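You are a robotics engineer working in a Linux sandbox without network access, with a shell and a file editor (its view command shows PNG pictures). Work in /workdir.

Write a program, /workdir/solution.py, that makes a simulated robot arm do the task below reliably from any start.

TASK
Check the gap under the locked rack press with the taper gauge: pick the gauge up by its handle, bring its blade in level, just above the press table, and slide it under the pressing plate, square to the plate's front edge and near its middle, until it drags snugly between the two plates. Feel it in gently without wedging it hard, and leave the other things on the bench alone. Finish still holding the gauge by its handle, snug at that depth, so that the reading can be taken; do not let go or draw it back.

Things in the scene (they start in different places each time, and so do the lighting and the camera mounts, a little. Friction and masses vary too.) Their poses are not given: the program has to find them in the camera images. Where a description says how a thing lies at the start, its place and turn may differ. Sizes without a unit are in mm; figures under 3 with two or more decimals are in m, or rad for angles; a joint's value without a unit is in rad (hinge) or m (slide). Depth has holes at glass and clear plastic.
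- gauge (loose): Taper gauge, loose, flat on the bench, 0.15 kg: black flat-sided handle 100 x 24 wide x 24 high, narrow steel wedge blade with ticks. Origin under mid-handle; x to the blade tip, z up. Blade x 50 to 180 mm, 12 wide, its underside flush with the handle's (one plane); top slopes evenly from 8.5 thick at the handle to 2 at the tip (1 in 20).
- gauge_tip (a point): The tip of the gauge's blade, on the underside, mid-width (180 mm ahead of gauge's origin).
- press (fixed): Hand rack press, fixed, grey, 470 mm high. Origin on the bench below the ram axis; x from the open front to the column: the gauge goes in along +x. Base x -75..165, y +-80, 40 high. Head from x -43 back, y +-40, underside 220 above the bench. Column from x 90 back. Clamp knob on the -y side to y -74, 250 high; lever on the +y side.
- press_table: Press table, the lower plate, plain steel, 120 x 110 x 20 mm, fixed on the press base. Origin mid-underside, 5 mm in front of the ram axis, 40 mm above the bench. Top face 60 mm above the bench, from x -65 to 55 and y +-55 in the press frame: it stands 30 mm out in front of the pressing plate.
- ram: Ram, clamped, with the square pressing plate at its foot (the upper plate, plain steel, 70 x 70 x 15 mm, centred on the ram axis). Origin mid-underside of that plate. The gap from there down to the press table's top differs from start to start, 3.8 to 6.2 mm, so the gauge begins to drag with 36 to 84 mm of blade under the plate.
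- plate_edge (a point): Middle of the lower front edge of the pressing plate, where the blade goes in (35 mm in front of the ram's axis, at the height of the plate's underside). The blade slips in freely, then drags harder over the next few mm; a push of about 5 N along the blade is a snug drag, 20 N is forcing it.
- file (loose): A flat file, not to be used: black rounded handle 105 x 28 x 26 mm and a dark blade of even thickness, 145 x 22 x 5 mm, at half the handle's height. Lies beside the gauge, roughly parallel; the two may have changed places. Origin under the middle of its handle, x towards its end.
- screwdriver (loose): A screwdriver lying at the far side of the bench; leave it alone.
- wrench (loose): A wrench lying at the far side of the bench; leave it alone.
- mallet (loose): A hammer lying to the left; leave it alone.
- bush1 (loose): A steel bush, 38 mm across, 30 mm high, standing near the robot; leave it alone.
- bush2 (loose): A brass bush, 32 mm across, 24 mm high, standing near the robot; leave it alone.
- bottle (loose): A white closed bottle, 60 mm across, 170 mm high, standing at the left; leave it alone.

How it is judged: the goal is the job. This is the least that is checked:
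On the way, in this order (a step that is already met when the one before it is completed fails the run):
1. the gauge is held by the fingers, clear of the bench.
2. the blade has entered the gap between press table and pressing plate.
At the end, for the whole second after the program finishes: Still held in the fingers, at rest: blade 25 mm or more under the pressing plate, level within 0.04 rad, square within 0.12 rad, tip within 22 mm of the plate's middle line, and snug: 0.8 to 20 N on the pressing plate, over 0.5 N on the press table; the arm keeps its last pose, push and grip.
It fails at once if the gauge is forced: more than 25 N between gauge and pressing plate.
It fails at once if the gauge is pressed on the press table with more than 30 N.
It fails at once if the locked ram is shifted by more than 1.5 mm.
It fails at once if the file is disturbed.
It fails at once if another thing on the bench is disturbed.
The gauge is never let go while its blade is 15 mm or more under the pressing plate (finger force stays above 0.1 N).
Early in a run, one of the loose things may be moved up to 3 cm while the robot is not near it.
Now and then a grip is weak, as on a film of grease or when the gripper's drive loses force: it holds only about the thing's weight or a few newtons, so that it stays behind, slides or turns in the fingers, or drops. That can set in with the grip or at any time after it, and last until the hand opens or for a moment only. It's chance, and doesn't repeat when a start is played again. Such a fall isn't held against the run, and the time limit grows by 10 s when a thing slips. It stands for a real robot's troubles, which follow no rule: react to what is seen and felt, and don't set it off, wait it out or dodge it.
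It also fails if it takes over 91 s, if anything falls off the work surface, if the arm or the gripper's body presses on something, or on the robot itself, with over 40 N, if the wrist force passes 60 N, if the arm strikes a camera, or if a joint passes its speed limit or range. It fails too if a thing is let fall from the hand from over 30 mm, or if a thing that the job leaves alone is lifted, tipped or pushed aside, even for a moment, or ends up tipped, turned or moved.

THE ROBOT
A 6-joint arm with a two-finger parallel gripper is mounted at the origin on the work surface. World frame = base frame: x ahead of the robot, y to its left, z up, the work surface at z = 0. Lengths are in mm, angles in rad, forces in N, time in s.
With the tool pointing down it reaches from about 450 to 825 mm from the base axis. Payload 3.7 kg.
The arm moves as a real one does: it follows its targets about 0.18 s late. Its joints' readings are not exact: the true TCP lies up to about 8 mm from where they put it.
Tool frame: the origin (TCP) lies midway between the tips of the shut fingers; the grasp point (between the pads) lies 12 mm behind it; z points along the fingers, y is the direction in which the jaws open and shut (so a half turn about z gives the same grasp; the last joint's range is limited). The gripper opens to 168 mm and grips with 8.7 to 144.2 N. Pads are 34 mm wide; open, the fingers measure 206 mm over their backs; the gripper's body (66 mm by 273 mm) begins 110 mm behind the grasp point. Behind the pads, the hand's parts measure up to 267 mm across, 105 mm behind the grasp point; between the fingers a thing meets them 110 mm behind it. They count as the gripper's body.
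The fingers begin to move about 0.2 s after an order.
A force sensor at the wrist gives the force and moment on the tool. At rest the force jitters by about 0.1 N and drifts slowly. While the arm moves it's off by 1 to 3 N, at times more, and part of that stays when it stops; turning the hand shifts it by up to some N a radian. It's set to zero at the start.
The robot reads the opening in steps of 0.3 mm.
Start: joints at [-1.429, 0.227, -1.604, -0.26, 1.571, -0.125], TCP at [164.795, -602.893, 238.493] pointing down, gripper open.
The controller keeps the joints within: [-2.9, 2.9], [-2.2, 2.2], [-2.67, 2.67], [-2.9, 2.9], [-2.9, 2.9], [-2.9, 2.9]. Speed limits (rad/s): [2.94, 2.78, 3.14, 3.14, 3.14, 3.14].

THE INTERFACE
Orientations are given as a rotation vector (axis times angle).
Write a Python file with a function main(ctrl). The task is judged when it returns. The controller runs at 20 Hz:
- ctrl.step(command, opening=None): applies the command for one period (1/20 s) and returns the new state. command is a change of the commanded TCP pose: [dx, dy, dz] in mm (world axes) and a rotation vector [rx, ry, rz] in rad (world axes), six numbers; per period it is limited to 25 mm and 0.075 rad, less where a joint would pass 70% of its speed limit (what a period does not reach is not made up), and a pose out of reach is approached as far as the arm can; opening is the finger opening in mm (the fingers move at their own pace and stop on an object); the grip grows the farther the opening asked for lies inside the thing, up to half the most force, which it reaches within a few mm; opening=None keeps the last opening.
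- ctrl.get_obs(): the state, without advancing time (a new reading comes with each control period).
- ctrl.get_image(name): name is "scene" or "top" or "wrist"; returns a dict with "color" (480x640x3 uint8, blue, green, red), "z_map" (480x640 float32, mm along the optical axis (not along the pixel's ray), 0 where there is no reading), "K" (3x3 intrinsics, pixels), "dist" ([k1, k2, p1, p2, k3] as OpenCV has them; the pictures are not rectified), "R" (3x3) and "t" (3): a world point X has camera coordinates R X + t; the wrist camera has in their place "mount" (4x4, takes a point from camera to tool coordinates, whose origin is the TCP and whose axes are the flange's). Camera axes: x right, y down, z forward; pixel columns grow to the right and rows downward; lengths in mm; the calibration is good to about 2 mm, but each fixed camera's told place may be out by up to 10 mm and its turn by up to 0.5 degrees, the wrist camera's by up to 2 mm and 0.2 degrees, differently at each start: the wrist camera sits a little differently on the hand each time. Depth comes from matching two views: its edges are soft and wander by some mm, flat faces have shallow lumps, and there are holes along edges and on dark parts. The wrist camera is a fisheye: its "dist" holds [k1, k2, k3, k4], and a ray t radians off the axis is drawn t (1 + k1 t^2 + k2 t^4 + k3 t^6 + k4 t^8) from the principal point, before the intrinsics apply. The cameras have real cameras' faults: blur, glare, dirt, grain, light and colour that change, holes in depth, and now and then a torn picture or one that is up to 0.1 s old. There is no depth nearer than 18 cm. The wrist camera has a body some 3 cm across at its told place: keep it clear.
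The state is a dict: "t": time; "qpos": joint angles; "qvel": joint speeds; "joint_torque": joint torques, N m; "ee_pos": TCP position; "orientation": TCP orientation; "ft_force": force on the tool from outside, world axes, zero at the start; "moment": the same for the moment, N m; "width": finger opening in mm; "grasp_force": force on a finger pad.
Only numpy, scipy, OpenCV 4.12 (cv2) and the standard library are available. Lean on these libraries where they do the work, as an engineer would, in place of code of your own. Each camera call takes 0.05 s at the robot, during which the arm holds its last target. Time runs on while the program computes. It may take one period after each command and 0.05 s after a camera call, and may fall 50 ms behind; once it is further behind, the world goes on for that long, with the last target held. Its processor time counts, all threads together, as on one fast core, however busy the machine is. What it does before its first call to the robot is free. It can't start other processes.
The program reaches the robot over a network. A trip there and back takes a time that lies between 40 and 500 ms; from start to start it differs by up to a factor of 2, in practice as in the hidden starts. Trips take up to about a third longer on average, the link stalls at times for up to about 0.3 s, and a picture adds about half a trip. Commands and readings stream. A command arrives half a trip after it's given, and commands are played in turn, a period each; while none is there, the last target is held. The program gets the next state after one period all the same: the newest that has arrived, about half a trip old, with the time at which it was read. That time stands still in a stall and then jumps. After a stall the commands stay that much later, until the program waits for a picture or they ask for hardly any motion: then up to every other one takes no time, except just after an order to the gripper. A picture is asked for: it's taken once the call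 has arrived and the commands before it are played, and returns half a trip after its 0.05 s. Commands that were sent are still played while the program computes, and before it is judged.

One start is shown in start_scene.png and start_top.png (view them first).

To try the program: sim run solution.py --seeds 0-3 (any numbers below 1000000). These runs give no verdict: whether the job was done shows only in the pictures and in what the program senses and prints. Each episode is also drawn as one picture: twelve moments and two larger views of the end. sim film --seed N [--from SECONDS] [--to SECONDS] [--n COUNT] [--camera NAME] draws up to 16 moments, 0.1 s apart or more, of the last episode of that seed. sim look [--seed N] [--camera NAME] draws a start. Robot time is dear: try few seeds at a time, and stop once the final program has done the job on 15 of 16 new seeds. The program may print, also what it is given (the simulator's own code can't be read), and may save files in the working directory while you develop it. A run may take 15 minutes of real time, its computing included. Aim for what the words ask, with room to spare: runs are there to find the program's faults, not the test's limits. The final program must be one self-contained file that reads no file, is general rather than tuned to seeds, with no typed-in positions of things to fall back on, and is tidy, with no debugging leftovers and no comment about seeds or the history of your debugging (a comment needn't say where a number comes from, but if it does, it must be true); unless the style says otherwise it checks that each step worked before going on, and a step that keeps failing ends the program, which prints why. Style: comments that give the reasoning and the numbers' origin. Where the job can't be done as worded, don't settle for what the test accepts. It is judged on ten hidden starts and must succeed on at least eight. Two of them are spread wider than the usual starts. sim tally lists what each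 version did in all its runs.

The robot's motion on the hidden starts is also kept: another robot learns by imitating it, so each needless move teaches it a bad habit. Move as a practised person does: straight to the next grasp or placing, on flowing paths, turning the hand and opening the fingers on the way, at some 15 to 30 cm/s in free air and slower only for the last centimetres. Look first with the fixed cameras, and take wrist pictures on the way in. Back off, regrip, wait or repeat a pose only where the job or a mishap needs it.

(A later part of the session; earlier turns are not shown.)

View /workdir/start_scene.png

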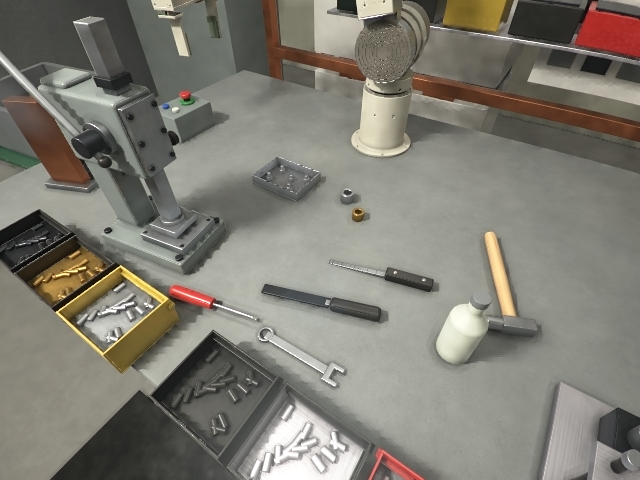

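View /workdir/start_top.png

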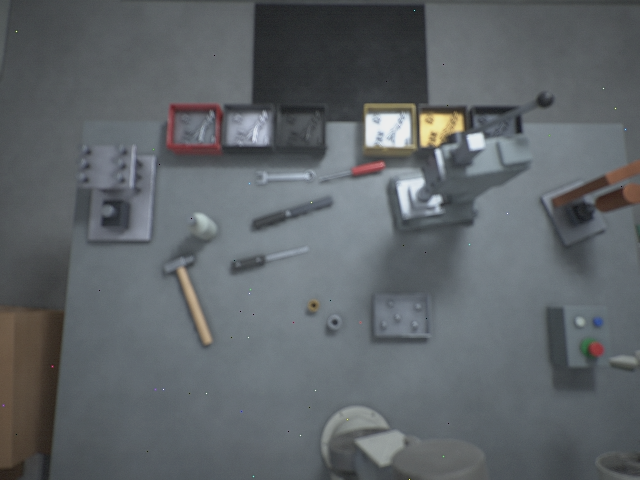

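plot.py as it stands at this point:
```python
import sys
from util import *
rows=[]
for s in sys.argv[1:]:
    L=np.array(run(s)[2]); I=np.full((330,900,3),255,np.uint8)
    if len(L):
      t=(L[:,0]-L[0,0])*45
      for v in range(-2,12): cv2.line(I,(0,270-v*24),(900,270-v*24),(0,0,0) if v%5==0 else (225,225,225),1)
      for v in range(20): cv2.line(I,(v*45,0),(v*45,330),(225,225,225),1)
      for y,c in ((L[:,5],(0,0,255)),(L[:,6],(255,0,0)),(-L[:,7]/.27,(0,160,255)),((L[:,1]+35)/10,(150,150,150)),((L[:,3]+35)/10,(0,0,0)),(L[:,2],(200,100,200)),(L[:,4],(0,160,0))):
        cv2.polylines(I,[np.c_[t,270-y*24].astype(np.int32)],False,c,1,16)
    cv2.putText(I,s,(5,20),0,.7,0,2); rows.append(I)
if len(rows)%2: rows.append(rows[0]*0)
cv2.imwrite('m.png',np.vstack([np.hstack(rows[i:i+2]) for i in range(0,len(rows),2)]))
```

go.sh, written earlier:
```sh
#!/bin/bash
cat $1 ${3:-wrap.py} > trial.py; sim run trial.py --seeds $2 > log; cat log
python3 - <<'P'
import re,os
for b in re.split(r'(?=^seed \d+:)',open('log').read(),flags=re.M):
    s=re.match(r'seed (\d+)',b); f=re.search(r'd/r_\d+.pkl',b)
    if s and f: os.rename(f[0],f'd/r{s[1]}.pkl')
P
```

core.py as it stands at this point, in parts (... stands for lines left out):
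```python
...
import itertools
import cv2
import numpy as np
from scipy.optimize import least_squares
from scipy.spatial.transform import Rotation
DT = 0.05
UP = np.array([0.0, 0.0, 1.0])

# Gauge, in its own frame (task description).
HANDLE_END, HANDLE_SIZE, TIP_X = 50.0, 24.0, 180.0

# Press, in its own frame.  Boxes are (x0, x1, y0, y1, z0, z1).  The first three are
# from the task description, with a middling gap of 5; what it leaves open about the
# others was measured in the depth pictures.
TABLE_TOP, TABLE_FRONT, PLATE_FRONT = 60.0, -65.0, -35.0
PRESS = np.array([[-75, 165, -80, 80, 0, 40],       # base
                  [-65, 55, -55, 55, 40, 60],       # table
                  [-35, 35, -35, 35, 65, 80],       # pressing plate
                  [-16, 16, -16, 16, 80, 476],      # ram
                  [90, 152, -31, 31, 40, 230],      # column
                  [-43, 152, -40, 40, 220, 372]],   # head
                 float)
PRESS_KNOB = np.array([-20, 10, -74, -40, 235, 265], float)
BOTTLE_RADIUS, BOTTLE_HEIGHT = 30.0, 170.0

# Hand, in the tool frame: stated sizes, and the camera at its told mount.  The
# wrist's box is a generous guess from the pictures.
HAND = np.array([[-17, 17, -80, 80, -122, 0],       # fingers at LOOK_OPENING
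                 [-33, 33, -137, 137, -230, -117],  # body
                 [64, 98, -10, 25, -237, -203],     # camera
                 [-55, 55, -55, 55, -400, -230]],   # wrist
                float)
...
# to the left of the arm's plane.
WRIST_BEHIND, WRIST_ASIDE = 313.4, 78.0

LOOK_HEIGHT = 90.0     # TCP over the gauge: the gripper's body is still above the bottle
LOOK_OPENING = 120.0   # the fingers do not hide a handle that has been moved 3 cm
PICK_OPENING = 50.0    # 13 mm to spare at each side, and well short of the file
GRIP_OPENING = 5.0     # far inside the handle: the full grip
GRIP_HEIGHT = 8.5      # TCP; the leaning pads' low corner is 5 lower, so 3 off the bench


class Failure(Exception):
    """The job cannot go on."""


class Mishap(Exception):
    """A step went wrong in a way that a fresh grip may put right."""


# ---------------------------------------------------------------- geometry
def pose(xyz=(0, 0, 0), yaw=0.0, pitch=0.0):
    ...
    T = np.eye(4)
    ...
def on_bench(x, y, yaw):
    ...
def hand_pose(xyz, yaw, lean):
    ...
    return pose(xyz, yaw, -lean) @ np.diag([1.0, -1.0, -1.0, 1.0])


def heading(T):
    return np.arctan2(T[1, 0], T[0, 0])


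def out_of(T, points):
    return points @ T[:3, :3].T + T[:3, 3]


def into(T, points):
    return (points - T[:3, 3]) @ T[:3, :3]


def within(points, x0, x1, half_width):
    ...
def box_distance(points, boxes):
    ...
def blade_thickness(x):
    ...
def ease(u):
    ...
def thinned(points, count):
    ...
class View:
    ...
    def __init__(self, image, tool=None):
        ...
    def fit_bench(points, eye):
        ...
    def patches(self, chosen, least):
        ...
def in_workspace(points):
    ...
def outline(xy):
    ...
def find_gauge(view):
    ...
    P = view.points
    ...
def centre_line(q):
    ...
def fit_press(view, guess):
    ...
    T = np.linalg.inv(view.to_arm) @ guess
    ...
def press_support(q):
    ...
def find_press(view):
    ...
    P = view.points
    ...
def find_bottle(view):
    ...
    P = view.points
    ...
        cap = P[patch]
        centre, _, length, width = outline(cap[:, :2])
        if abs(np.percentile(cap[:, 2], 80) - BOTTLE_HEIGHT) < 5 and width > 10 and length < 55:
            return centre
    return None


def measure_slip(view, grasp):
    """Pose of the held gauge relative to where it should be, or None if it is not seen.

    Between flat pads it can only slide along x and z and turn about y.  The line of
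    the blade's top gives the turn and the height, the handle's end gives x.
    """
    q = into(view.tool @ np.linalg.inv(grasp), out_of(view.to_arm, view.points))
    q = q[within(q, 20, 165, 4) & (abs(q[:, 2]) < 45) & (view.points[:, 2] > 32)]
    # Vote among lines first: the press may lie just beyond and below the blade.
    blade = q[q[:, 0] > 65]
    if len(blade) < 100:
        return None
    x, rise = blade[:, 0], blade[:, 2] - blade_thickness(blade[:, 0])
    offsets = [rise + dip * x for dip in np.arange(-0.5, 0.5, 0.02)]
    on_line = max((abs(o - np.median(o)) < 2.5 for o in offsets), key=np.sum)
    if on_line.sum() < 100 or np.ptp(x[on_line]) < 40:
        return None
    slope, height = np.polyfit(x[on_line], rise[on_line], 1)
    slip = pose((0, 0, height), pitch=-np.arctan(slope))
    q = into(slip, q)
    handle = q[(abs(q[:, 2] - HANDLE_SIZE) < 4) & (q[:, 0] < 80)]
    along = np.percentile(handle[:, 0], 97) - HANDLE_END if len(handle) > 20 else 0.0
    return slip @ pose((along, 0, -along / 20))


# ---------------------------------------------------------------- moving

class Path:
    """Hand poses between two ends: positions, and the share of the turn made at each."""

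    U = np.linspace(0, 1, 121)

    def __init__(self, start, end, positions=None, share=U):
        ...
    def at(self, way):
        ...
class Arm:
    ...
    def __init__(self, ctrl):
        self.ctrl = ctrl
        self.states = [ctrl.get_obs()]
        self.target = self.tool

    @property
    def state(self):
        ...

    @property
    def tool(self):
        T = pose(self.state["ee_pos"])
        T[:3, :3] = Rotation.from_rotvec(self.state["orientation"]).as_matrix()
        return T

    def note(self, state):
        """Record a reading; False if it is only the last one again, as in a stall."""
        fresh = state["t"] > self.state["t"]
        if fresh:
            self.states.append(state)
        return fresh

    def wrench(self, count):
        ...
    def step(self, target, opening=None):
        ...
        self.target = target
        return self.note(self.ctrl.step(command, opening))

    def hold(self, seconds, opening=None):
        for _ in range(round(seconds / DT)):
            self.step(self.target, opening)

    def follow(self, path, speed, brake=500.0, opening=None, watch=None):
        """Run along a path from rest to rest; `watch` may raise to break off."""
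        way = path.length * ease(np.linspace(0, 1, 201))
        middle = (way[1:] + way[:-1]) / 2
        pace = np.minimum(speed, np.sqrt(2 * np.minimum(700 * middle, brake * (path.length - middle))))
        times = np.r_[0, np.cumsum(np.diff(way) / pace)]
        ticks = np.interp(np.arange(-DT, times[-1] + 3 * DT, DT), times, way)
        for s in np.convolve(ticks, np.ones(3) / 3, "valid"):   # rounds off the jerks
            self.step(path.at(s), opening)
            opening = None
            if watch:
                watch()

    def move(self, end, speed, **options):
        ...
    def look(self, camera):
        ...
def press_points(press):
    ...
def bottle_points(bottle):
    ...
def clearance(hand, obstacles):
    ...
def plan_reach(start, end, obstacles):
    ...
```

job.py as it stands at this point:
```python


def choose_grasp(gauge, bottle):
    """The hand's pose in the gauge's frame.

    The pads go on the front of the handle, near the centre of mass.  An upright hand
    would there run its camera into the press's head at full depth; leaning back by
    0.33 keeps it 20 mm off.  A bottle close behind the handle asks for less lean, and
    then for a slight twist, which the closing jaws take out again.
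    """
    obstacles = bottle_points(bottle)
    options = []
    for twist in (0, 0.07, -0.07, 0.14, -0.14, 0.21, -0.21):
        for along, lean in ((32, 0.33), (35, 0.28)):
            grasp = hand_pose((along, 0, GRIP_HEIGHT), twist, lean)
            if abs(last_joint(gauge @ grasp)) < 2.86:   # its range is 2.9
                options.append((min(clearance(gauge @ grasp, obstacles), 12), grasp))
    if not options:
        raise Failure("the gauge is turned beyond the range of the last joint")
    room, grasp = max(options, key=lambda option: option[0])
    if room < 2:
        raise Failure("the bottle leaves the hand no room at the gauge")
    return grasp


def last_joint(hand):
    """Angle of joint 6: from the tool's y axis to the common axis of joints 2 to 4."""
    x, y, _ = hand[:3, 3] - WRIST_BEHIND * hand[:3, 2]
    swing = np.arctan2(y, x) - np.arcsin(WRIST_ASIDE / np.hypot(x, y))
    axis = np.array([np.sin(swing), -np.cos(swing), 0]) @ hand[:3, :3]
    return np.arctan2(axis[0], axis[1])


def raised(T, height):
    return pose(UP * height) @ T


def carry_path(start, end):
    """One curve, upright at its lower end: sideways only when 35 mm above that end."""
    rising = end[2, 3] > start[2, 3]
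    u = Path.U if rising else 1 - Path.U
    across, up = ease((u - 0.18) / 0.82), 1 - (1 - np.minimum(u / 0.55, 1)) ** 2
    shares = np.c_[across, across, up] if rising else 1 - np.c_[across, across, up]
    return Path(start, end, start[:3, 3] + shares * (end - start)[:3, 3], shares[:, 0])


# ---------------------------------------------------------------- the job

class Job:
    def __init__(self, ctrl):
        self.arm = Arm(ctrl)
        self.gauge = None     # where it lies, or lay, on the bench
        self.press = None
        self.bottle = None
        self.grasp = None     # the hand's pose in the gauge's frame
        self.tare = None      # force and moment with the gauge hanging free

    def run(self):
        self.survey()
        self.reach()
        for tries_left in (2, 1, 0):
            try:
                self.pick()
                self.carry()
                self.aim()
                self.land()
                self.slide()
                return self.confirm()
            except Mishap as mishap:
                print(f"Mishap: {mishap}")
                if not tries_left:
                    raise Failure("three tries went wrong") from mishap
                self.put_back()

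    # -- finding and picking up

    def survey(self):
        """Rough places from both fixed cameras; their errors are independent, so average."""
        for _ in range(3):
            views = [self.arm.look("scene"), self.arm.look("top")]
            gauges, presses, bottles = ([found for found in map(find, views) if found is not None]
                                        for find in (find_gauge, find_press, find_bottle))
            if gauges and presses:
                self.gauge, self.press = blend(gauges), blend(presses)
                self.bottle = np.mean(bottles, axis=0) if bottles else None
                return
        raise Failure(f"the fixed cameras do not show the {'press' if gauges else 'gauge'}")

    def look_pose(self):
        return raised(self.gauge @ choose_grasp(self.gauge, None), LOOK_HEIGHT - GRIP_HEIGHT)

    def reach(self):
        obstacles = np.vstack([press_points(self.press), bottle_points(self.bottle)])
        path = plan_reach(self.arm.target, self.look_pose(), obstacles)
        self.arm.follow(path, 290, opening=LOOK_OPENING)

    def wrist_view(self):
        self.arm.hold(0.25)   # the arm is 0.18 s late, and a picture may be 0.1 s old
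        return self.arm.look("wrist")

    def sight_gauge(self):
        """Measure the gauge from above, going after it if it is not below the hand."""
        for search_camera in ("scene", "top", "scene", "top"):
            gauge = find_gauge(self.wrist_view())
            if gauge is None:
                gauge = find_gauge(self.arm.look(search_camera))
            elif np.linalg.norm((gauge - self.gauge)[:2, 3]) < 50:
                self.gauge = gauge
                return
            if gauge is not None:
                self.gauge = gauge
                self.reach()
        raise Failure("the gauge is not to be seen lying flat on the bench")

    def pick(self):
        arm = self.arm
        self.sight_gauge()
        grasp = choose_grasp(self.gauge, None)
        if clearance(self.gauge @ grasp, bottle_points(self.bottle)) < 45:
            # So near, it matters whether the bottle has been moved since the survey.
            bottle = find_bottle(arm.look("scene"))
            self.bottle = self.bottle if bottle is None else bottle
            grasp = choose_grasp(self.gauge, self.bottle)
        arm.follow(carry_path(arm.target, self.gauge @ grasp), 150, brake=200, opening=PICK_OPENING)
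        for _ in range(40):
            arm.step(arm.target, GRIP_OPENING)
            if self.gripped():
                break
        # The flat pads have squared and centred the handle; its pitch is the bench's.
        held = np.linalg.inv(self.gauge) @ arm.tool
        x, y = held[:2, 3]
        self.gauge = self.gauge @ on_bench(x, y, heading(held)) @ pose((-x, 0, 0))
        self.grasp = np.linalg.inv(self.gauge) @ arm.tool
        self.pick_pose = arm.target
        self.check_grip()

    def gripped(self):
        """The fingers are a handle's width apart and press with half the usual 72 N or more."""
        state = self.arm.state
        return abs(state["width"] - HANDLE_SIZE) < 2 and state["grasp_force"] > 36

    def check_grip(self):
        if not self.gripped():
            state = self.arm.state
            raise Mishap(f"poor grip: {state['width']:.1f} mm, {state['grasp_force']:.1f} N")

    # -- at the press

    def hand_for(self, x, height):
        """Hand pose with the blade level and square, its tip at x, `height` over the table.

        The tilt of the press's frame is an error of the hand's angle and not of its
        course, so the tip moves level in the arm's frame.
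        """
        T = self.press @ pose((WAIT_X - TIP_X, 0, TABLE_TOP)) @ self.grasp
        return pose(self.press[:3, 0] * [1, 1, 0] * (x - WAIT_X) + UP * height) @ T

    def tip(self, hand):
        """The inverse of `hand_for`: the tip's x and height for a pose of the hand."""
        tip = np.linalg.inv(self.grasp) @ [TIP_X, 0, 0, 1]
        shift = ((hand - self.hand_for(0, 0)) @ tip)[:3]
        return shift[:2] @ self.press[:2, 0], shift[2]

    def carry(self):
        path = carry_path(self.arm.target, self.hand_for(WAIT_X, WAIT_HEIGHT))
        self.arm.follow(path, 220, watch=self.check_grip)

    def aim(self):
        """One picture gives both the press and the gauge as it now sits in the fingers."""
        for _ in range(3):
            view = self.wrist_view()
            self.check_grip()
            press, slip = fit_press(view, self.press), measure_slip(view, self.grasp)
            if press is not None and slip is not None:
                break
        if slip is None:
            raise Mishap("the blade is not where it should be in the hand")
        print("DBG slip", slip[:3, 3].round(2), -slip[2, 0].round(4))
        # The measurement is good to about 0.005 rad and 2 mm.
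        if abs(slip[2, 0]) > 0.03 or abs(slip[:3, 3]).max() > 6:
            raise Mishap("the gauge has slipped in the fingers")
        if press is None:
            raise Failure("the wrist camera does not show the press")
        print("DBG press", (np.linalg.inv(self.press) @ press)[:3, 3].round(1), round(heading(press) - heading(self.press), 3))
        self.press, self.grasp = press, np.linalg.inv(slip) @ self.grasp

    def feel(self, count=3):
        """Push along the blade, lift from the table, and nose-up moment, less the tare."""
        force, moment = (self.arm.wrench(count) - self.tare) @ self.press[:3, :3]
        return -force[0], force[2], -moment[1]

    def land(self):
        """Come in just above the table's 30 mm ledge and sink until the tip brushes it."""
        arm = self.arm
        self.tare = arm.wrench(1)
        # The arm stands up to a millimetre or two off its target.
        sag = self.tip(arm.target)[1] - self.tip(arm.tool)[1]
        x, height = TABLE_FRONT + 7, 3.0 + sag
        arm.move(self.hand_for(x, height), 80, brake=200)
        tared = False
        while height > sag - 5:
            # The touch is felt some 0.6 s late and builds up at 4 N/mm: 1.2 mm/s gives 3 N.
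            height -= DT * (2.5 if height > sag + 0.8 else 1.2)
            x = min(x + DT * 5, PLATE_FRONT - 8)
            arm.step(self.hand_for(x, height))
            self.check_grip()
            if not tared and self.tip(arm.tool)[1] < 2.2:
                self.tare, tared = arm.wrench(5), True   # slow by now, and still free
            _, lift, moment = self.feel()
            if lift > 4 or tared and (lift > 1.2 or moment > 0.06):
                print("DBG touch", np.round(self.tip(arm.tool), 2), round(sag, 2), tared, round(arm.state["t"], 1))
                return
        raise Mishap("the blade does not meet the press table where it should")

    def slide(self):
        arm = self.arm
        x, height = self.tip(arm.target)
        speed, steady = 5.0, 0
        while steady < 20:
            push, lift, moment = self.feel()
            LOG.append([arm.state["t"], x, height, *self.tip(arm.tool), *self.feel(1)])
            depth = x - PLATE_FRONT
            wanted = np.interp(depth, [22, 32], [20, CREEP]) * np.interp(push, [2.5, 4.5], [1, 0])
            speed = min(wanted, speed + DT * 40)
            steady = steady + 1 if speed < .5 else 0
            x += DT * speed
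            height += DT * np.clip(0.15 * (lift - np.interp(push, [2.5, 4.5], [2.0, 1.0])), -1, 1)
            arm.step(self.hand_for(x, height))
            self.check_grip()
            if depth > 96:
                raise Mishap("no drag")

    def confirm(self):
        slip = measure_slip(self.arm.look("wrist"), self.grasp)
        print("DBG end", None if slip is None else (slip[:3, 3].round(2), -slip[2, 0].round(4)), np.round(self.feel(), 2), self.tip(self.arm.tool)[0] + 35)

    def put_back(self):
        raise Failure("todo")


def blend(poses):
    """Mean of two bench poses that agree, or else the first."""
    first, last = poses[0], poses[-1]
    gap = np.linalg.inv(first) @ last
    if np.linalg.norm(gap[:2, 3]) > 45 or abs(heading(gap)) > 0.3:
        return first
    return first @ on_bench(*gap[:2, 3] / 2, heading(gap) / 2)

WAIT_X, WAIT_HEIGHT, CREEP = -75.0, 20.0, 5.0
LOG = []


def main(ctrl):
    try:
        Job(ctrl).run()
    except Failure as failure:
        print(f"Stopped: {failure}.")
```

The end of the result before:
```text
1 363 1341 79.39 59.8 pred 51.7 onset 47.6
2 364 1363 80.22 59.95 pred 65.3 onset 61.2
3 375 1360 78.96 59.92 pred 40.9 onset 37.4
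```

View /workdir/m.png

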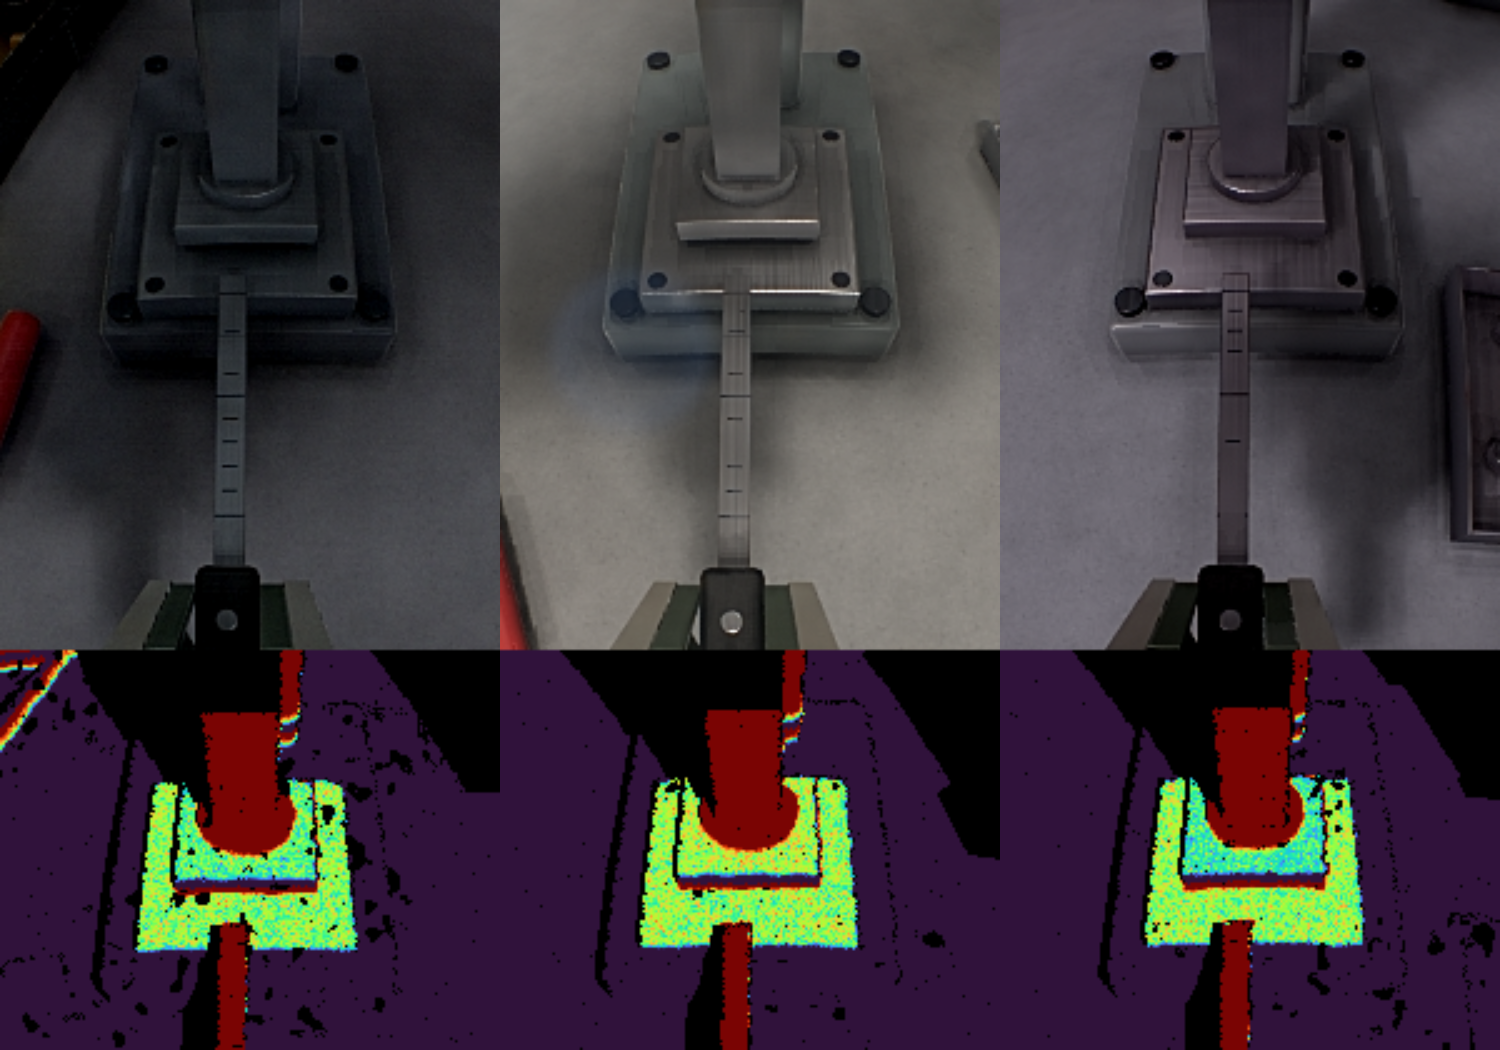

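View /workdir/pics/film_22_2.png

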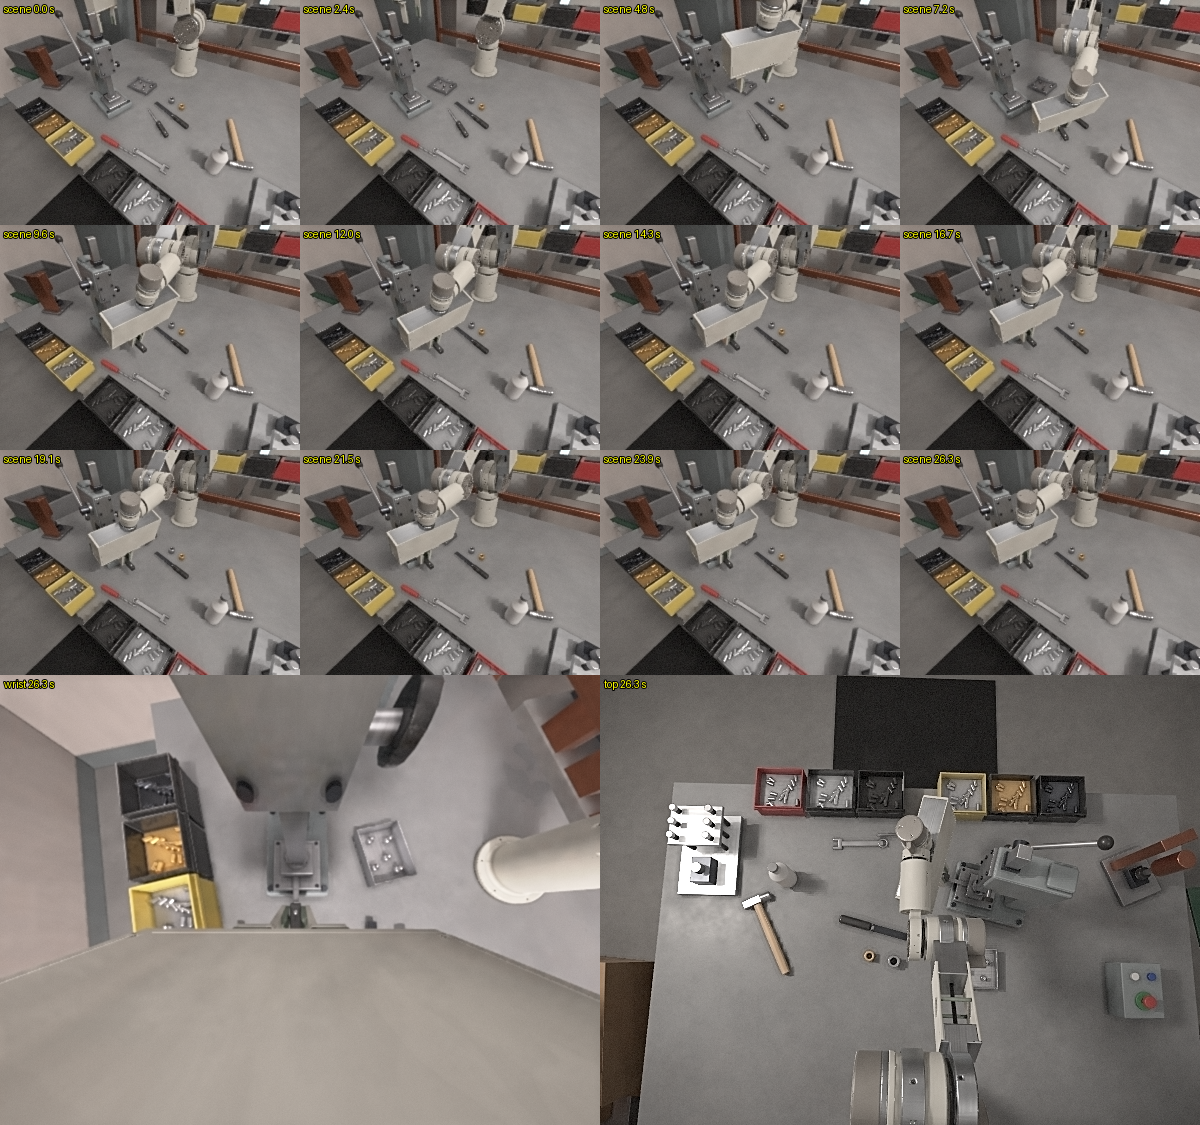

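```bash
cd /workdir; python3 - <<'E'
c=open('core.py').read(); j=open('job.py').read()
def between(s,a,b,new):
    i=s.index(a); k=s.index(b,i); return s[:i]+new+s[k:]
c=between(c,"GRIP_HEIGHT = 8.5","\n\nclass Failure",'''GRIP_HEIGHT = 8.5      # TCP; the leaning pads' low corner is 5.5 lower, so 3 off the bench

# The tip's place for the picture of the press: 40 short of the plate and 20 above the
# table, which is safe with the fixed cameras' and the arm's errors.
WAIT_X, WAIT_HEIGHT = -75.0, 20.0
SNUG_PUSH = 5.0        # task description
RIDE_FORCE = 1.8       # on the table while sliding: light, but well over the sensor's noise
SENSOR_HEIGHT = 0.27   # m above the blade: measured as moment over sideways force
''')
c=between(c,"def measure_slip","# ---------------------------------------------------------------- moving",'''def expected_depth(view, press):
    """How much blade will go in, from the height of the 15 mm plate's top over the table.

    Good to some 0.3 mm of gap, or 6 mm of depth; it only says where to slow down.
    """
    x, y, z = into(press, out_of(view.to_arm, view.points)).T
    ring = np.maximum(abs(x), abs(y))   # keep off the soft edges and the ram's collar
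    plate = z[(ring > 25) & (ring < 31) & (x < 10) & (abs(z - 80) < 5)]
    table = z[(ring > 40) & (x > -60) & (x < 10) & (abs(y) < 50) & (abs(z - TABLE_TOP) < 4)]
    if min(len(plate), len(table)) < 120:
        return LEAST_DEPTH
    gap = np.median(plate) - 15 - np.median(table)
    return np.clip((gap - blade_thickness(TIP_X)) * 20, LEAST_DEPTH, MOST_DEPTH)


def held_points(view, grasp):
    """Points along the middle of the held gauge, in the frame it should have."""
    q = into(view.tool @ np.linalg.inv(grasp), out_of(view.to_arm, view.points))
    return q[within(q, 15, 165, 4) & (abs(q[:, 2]) < 70) & (view.points[:, 2] > 30)]


def handle_shift(q):
    """The least shift along x that agrees with the points on the handle's and blade's tops."""
    q = q[q[:, 0] < 80]
    handle = q[abs(q[:, 2] - HANDLE_SIZE) < 4, 0]
    blade = q[abs(q[:, 2] - blade_thickness(q[:, 0])) < 3, 0]
    if len(blade) > 20 and np.percentile(blade, 3) < HANDLE_END:
        return np.percentile(blade, 3) - HANDLE_END
    if len(handle) > 20 and np.percentile(handle, 97) > HANDLE_END:
        return np.percentile(handle, 97) - HANDLE_END
    return 0.0


def measure_slip(view, grasp):
    """Pose of the held gauge relative to where it should be, or None if it is not seen.

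    Between flat pads it can only slide along x and z and turn about y.  The line of
    the blade's top gives the turn and the height, the handle's end gives x.
    """
    q = held_points(view, grasp)
    blade = q[q[:, 0] > 65]
    if len(blade) < 100:
        return None
    # Vote among lines first: the press may lie just beyond and below the blade.
    x, rise = blade[:, 0], blade[:, 2] - blade_thickness(blade[:, 0])
    offsets = [rise + dip * x for dip in np.arange(-0.7, 0.7, 0.02)]
    on_line = max((abs(o - np.median(o)) < 2.5 for o in offsets), key=np.sum)
    if on_line.sum() < 100 or np.ptp(x[on_line]) < 30:
        return None
    slope, height = np.polyfit(x[on_line], rise[on_line], 1)
    slip = pose((0, 0, height), pitch=-np.arctan(slope))
    along = handle_shift(into(slip, q))
    return slip @ pose((along, 0, -along / 20))   # the blade's top stays on its line


''')
c=c.replace('''TABLE_TOP, TABLE_FRONT, PLATE_FRONT = 60.0, -65.0, -35.0
''','').replace('''BOTTLE_RADIUS,''','''TABLE_TOP, TABLE_FRONT, PLATE_FRONT = 60.0, -65.0, -35.0
LEAST_DEPTH, MOST_DEPTH = 36.0, 84.0   # blade under the plate when it begins to drag

BOTTLE_RADIUS,''',1)
c=c.replace('''        self.target = self.tool

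''','''        self.target = self.tool
        self.lags = []

''',1)
c=c.replace('''    def note(self, state):''','''    @property
    def delay(self):
        """Time from a command to the reading that shows it: the link plus the arm's lag."""
        return np.clip(np.median(self.lags), 0.3, 1.0)

    def note(self, state):''')
c=between(c,"        for s in np.convolve","    def move(",'''        ticks = np.convolve(ticks, np.ones(3) / 3, "valid")   # rounds off the jerks
        sent = []
        for s, stride in zip(ticks, np.diff(ticks, prepend=0)):
            self.step(path.at(s), opening)
            sent.insert(0, self.target[:3, 3])
            if len(sent) > 25 and stride > 5:   # under way long and fast enough to tell
                self.lags.append(DT * np.linalg.norm(sent - self.tool[:3, 3], axis=1).argmin())
            try:
                watch()
            except Mishap:
                for more in np.cumsum(np.linspace(stride, 0, 7)[1:]):   # brake smoothly
                    self.step(path.at(s + more))
                raise

''').replace("watch=None","watch=lambda: None").replace("`watch` may raise to break off","`watch` may raise a Mishap to break off")
j=between(j,"    def aim(self):","def blend(",'''    def aim(self):
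        """One picture gives both the press and the gauge as it now sits in the fingers."""
        for _ in range(3):
            view = self.wrist_view()
            self.check_grip()
            press, slip = fit_press(view, self.press), measure_slip(view, self.grasp)
            if press is not None and slip is not None:
                break
        if slip is None:
            raise Mishap("the blade is not where it should be in the hand")
        # A firmly held gauge measures within about 0.01 rad and 2.5 mm.
        if abs(slip[2, 0]) > 0.03 or abs(slip[:3, 3]).max() > 6:
            raise Mishap("the gauge has slipped in the fingers")
        if press is None:
            raise Failure("the wrist camera does not show the press")
        self.press, self.grasp = press, np.linalg.inv(slip) @ self.grasp
        self.drag_depth = expected_depth(view, press)

    def feel(self, count=3):
        """Push along the blade, lift from the table, and the wedge's drag, in N.

        The drag comes from the nose-down moment, which is ten times quieter than the
        force.  The table's lift and its friction nearly cancel in it, so it stays
        about zero until the blade's top meets the plate.
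        """
        force, moment = (self.arm.wrench(count) - self.tare) @ self.press[:3, :3]
        return -force[0], force[2], moment[1] / SENSOR_HEIGHT

    def land(self):
        """Come in just above the table's 30 mm ledge and sink until the blade brushes it."""
        arm = self.arm
        self.tare = arm.wrench(1)
        # The arm stands a millimetre or so off its target.
        level = self.tip(arm.target)[1] - self.tip(arm.tool)[1]
        x, height = TABLE_FRONT + 8, level + 2.5
        arm.move(self.hand_for(x, height), 80, brake=200)
        tared = False
        while height > level - 4:
            # The touch is felt one delay late: 0.4 mm more is 2 N at the tip's 5 N/mm.
            height -= DT * (2.5 if height > level + 0.3 else 0.4 / arm.delay)
            x = min(x + DT * 6, PLATE_FRONT - 6)
            arm.step(self.hand_for(x, height))
            self.check_grip()
            if not tared and self.tip(arm.tool)[1] < 1.8:
                self.tare, tared = arm.wrench(5), True   # slow by now, and still free
            _, lift, drag = self.feel()
            if tared and (lift > 1.2 or (lift > 0.5 and drag < -0.2)):
                return
        raise Mishap("the blade does not bear on the press table where it should")

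    def slide(self):
        """Slide in, riding lightly on the table, until the blade drags snugly."""
        arm = self.arm
        x, height = self.tip(arm.target)
        # The drag grows by about 2.3 N/mm, so going on blind for 1.6 mm adds under 4 N.
        creep = 1.6 / arm.delay
        speed, stale, snug, doubt, drags = 6.0, 0, 0, 0.0, []
        for _ in range(round(35 / DT)):
            push, lift, drag = self.feel()
            depth = self.tip(arm.tool)[0] - PLATE_FRONT
            if drag > 2.5 and depth < LEAST_DEPTH - 8:
                raise Mishap("the blade has caught at the mouth of the gap")
            if depth > MOST_DEPTH + 10:
                raise Mishap("no drag is felt even beyond the depth of the widest gap")

            # Snug needs both signs, so that neither the table's friction (1 to 1.5 N)
            # nor an offset of the force can pass for it.
            lacking = max(SNUG_PUSH - push, SNUG_PUSH - 1.5 - drag)
            snug = snug + 1 if lacking < 0.3 or drag > 2 * SNUG_PUSH else 0
            if snug * DT > arm.delay:
                return

            # Briskly only from inside the mouth to a centimetre before the expected drag.
            # Then ease off by the push that will be there once the arm has caught up.
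            brisk = min(np.interp(depth, [0, 3], [6, 20]),
                        np.interp(x - PLATE_FRONT - self.drag_depth, [-18, -10], [20, creep]))
            drags = [*drags[-3:], drag]
            coming = max(0.0, drag - drags[0] - 0.1) / (3 * DT) * arm.delay
            wanted = brisk * np.clip((lacking + 0.2 - coming) / 3.5, 0, 1)
            speed = 0.0 if snug or stale > 1 else min(wanted, speed + DT * 40)
            x += DT * speed
            # A low gain: the contact stiffens to some 15 N/mm as the blade goes in.
            height += DT * np.clip(0.035 / arm.delay * (lift - RIDE_FORCE), -0.5, 0.5)
            stale = 0 if arm.step(self.hand_for(x, height)) else stale + 1
            self.check_grip()

            # A firmly held wedge is snug within a few mm of where its drag is first felt
            # or expected.  If the hand goes on farther, see whether the gauge does too.
            if drag > 1 or depth > self.drag_depth:
                doubt += DT * speed
            if doubt > 7:
                doubt = -3.0
                if handle_shift(held_points(arm.look("wrist"), self.grasp)) < -2:
                    raise Mishap("the handle slides in the fingers before the blade is snug")
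        raise Mishap("the drag does not settle")

    def confirm(self):
        """At rest: still held by the handle, and still snug."""
        shift = handle_shift(held_points(self.arm.look("wrist"), self.grasp))
        self.check_grip()
        push, _, drag = self.feel(1)
        if shift < -12 or drag < 2:
            raise Mishap("the grip has given way at the end")
        depth = self.tip(self.arm.tool)[0] - PLATE_FRONT + shift
        print(f"Snug with {depth:.0f} mm of blade under the plate and a push of {push:.1f} N.")

    # -- after a mishap

    def recover(self):
        """Get the gauge flat on the bench and the open hand above it, for a fresh grip."""
        arm = self.arm
        if self.holding() and self.tip(arm.target)[0] > WAIT_X + 5 and arm.target[2, 3] > 45:
            self.withdraw()
        if self.holding():
            self.set_down()
        if not self.holding():   # look for it where it was last felt
            gauge = self.last_held @ np.linalg.inv(self.grasp)
            self.gauge = on_bench(*gauge[:2, 3], heading(gauge))
        if arm.target[2, 3] < 45:
            arm.hold(0.5, PICK_OPENING)   # the fingers need 0.2 s to start, 0.2 s to open
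        arm.follow(carry_path(arm.target, self.look_pose()), 200)
        arm.hold(0.5, LOOK_OPENING)

    def holding(self):
        held = self.arm.state["width"] > GRIP_OPENING + 4
        if held:
            self.last_held = self.arm.tool
        return held

    def withdraw(self):
        """Draw the blade straight out of the gap, lifting it once it is free."""
        arm = self.arm
        start, height = self.tip(arm.target)

        def check_free():
            # Pulling on would take the fingers off the handle's end.
            x = self.tip(arm.tool)[0]
            if self.holding() and PLATE_FRONT < x < start - 20 and self.feel(6)[2] < -1.5:
                raise Failure("the grip is too weak to draw the wedged gauge out again")

        x = np.linspace(start, WAIT_X, len(Path.U))
        heights = height + WAIT_HEIGHT * ease((min(start, PLATE_FRONT - 10) - x) / 30)
        poses = np.array([self.hand_for(*place) for place in zip(x, heights)])
        arm.follow(Path(arm.target, poses[-1], poses[:, :3, 3]), 40, watch=check_free)

    def free_place(self):
        """The nearest place on the way back to where the gauge lay with bare bench under it."""
        points = out_of(self.bench_view.to_arm, self.bench_view.points)
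        own = within(into(self.gauge, points), -60, 190, 20)
        things = thinned(points[(self.bench_view.points[:, 2] > 4) & (points[:, 2] < 55) & ~own], 4000)
        seen = thinned(points, 20000)
        here = np.linalg.inv(self.gauge) @ self.arm.target @ np.linalg.inv(self.grasp)
        for share in np.linspace(1, 0.1, 10):
            place = self.gauge @ on_bench(*share * here[:2, 3], share * heading(here))
            q, s = into(place, things), into(place, seen)
            blocked = within(q, -70, 200, 25) | within(q, 0, 65, 60)   # gauge, open fingers
            covered = np.histogram(s[abs(s[:, 1]) < 12, 0], np.arange(-60, 191, 25))[0].min()
            if blocked.sum() < 3 and covered > 5:
                return place
        return self.gauge

    def set_down(self):
        """Lay the gauge down; the bench itself turns a drooping blade level again."""
        arm = self.arm
        self.gauge = self.free_place()
        # Stop 2 mm short, in case the handle has sunk in the fingers.
        end = raised(self.gauge @ self.grasp, 2)
        if arm.target[2, 3] > end[2, 3]:
            arm.follow(carry_path(arm.target, end), 120, brake=60, watch=self.holding)


''')
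j=j.replace("self.put_back()","self.recover()").replace("        self.pick_pose = arm.target\n","        self.last_held = arm.tool\n")
j=j.replace('''
WAIT_X, WAIT_HEIGHT, CREEP = -75.0, 20.0, 5.0
LOG = []
''','')
j=j.replace('''        self.gauge = None     # where it lies, or lay, on the bench
        self.press = None
        self.bottle = None
        self.grasp = None     # the hand's pose in the gauge's frame
        self.tare = None      # force and moment with the gauge hanging free
''','''        self.gauge = None        # where it lies, or lay, on the bench
        self.press = None
        self.bottle = None
        self.bench_view = None   # the wrist picture in which the gauge was measured
        self.grasp = None        # the hand's pose in the gauge's frame
        self.last_held = None    # the hand's pose when the gauge was last felt in it
        self.drag_depth = None   # where the drag is expected
        self.tare = None         # force and moment with the gauge hanging free
''')
j=j.replace('''            gauge = find_gauge(self.wrist_view())
''','''            self.bench_view = self.wrist_view()
            gauge = find_gauge(self.bench_view)
''').replace('''        if not self.gripped():
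''','''        if not (self.holding() and self.gripped()):
''')
# blend belongs with the other pose helpers
i=j.index("def blend("); k=j.index("def main("); bl=j[i:k]; j=j[:i]+j[k:]
c=c.replace("def out_of(",bl.rstrip()+"\n\n\ndef out_of(")
open('solution.py','w').write(c+j)
E
cat >> wrap.py <<'E'
LOG=[]
def _spy(name,after):
    f=getattr(Job,name)
    def g(s,*a):
        t=s.arm.state['t']; g0=s.gauge
        try: return f(s,*a)
        finally: print('  %s %.1f-%.1f'%(name,t,s.arm.state['t']),after(s,g0))
    setattr(Job,name,g)
_spy('sight_gauge',lambda s,g:((np.linalg.inv(g)@s.gauge)[:3,3].round(1),s.gauge[:2,3].round(),round(heading(s.gauge),2).item(),'delay',s.arm.delay.round(2).item()))
_spy('land',lambda s,g:np.round(s.tip(s.arm.tool),2))
_spy('slide',lambda s,g:'exp %.1f depth %.1f feel %s'%(s.drag_depth,s.tip(s.arm.tool)[0]+35,np.round(s.feel(),1)))
_spy('recover',lambda s,g:'')
_f=Job.feel
def _feel(s,c=3):
    LOG.append([s.arm.state['t'],*s.tip(s.arm.target),*s.tip(s.arm.tool),*_f(s,1)]); LOG[-1][7]*=-.27; return _f(s,c)
Job.feel=_feel
_ms=measure_slip
def measure_slip(v,g):
    r=_ms(v,g); print('  slip',None if r is None else (r[:3,3].round(1),-r[2,0].round(4).item())); return r
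E
./go.sh solution.py 3-8; python3 plot.py 3 4 5 6 7 8
```

View /workdir/m.png

```text
seed 3: ran (28.59 s, 0.42 s of it while the program computed)
  peaks (forces smoothed over 0.04 s; joint_speed as a share of its limit): {'wrist_N': 9.49, 'joint_speed': 0.29}
  printed:
      sight_gauge 5.7-6.7 (array([18.4,  9.2, -5.7]), array([528., 312.]), -1.22, 'delay', 0.7)
      slip (array([2.1, 0. , 0.3]), -0.0041)
      land 12.1-15.6 [-44.3  -0.3]
      slide 15.6-25.1 exp 40.5 depth 40.6 feel [6.6 4.5 3.6]
    Snug with 41 mm of blade under the plate and a push of 6.7 N.
    END t=25.8
    d/r_47185.pkl
seed 4: ran (24.8 s, 0.47 s of it while the program computed)
  peaks (forces smoothed over 0.04 s; joint_speed as a share of its limit): {'wrist_N': 7.56, 'joint_speed': 0.28}
  printed:
      sight_gauge 5.1-5.8 (array([11.3, 13.9, -8.2]), array([577., 215.]), -1.57, 'delay', 0.45)
      slip (array([1.3, 0. , 0.5]), 0.0002)
      land 10.1-12.4 [-5.089e+01  1.000e-02]
      slide 12.4-21.8 exp 66.7 depth 63.3 feel [5.3 2.4 4.4]
    Snug with 63 mm of blade under the plate and a push of 5.1 N.
    END t=22.2
    d/r_96927.pkl
seed 5: ran (14.94 s, 0.73 s of it while the program computed)
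  peaks (forces smoothed over 0.04 s; joint_speed as a share of its limit): {'wrist_N': 1.71, 'joint_speed': 0.34}
  printed:
      sight_gauge 5.2-12.2 (array([-0.6,  4. ,  0. ]), array([580., 205.]), -2.05, 'delay', 0.6)
    Stopped: the gauge is not to be seen lying flat on the bench.
    END t=12.2
    d/r_69268.pkl
seed 6: ran (27.22 s, 0.38 s of it while the program computed)
  peaks (forces smoothed over 0.04 s; joint_speed as a share of its limit): {'wrist_N': 8.92, 'joint_speed': 0.29}
  printed:
      sight_gauge 4.9-5.7 (array([11.3, 17.7, -5.6]), array([520., 189.]), -1.37, 'delay', 0.55)
      slip (array([2.2, 0. , 1. ]), 0.0015)
      land 10.4-13.6 [-46.55  -0.32]
      slide 13.6-23.9 exp 84.0 depth 80.5 feel [6.4 4.2 4.5]
    Snug with 81 mm of blade under the plate and a push of 6.2 N.
    END t=24.5
    d/r_18911.pkl
seed 7: ran (29.31 s, 0.33 s of it while the program computed)
  peaks (forces smoothed over 0.04 s; joint_speed as a share of its limit): {'wrist_N': 7.47, 'joint_speed': 0.28}
  printed:
      sight_gauge 5.6-6.7 (array([  6.9, -14.1,  -6.7]), array([598., 341.]), -1.23, 'delay', 0.65)
      slip (array([0.3, 0. , 0.7]), 0.002)
      land 12.1-14.7 [-5.045e+01  1.000e-02]
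      slide 14.7-25.8 exp 53.3 depth 48.8 feel [5.7 1.5 5.2]
    Snug with 49 mm of blade under the plate and a push of 5.8 N.
    END t=26.6
    d/r_44719.pkl
seed 8: ran (31.97 s, 0.57 s of it while the program computed)
  peaks (forces smoothed over 0.04 s; joint_speed as a share of its limit): {'wrist_N': 7.98, 'joint_speed': 0.31}
  printed:
      sight_gauge 6.6-7.6 (array([-4.4,  9.6, -5. ]), array([560., 395.]), -1.87, 'delay', 0.85)
      slip (array([ 1.9,  0. , -0.3]), -0.0021)
      land 13.5-15.9 [-50.98   0.34]
      slide 15.9-28.4 exp 77.8 depth 75.9 feel [5.8 3.5 4.5]
    Snug with 76 mm of blade under the plate and a push of 5.9 N.
    END t=29.2
    d/r_30915.pkl
seed 3 drawn, picture: /workdir/pics/film_28_3.png
seed 4 drawn, picture: /workdir/pics/film_28_4.png
seed 5 drawn, picture: /workdir/pics/film_28_5.png
seed 6 drawn, picture: /workdir/pics/film_28_6.png
seed 7 drawn, picture: /workdir/pics/film_28_7.png
seed 8 drawn, picture: /workdir/pics/film_28_8.png
6 run
```

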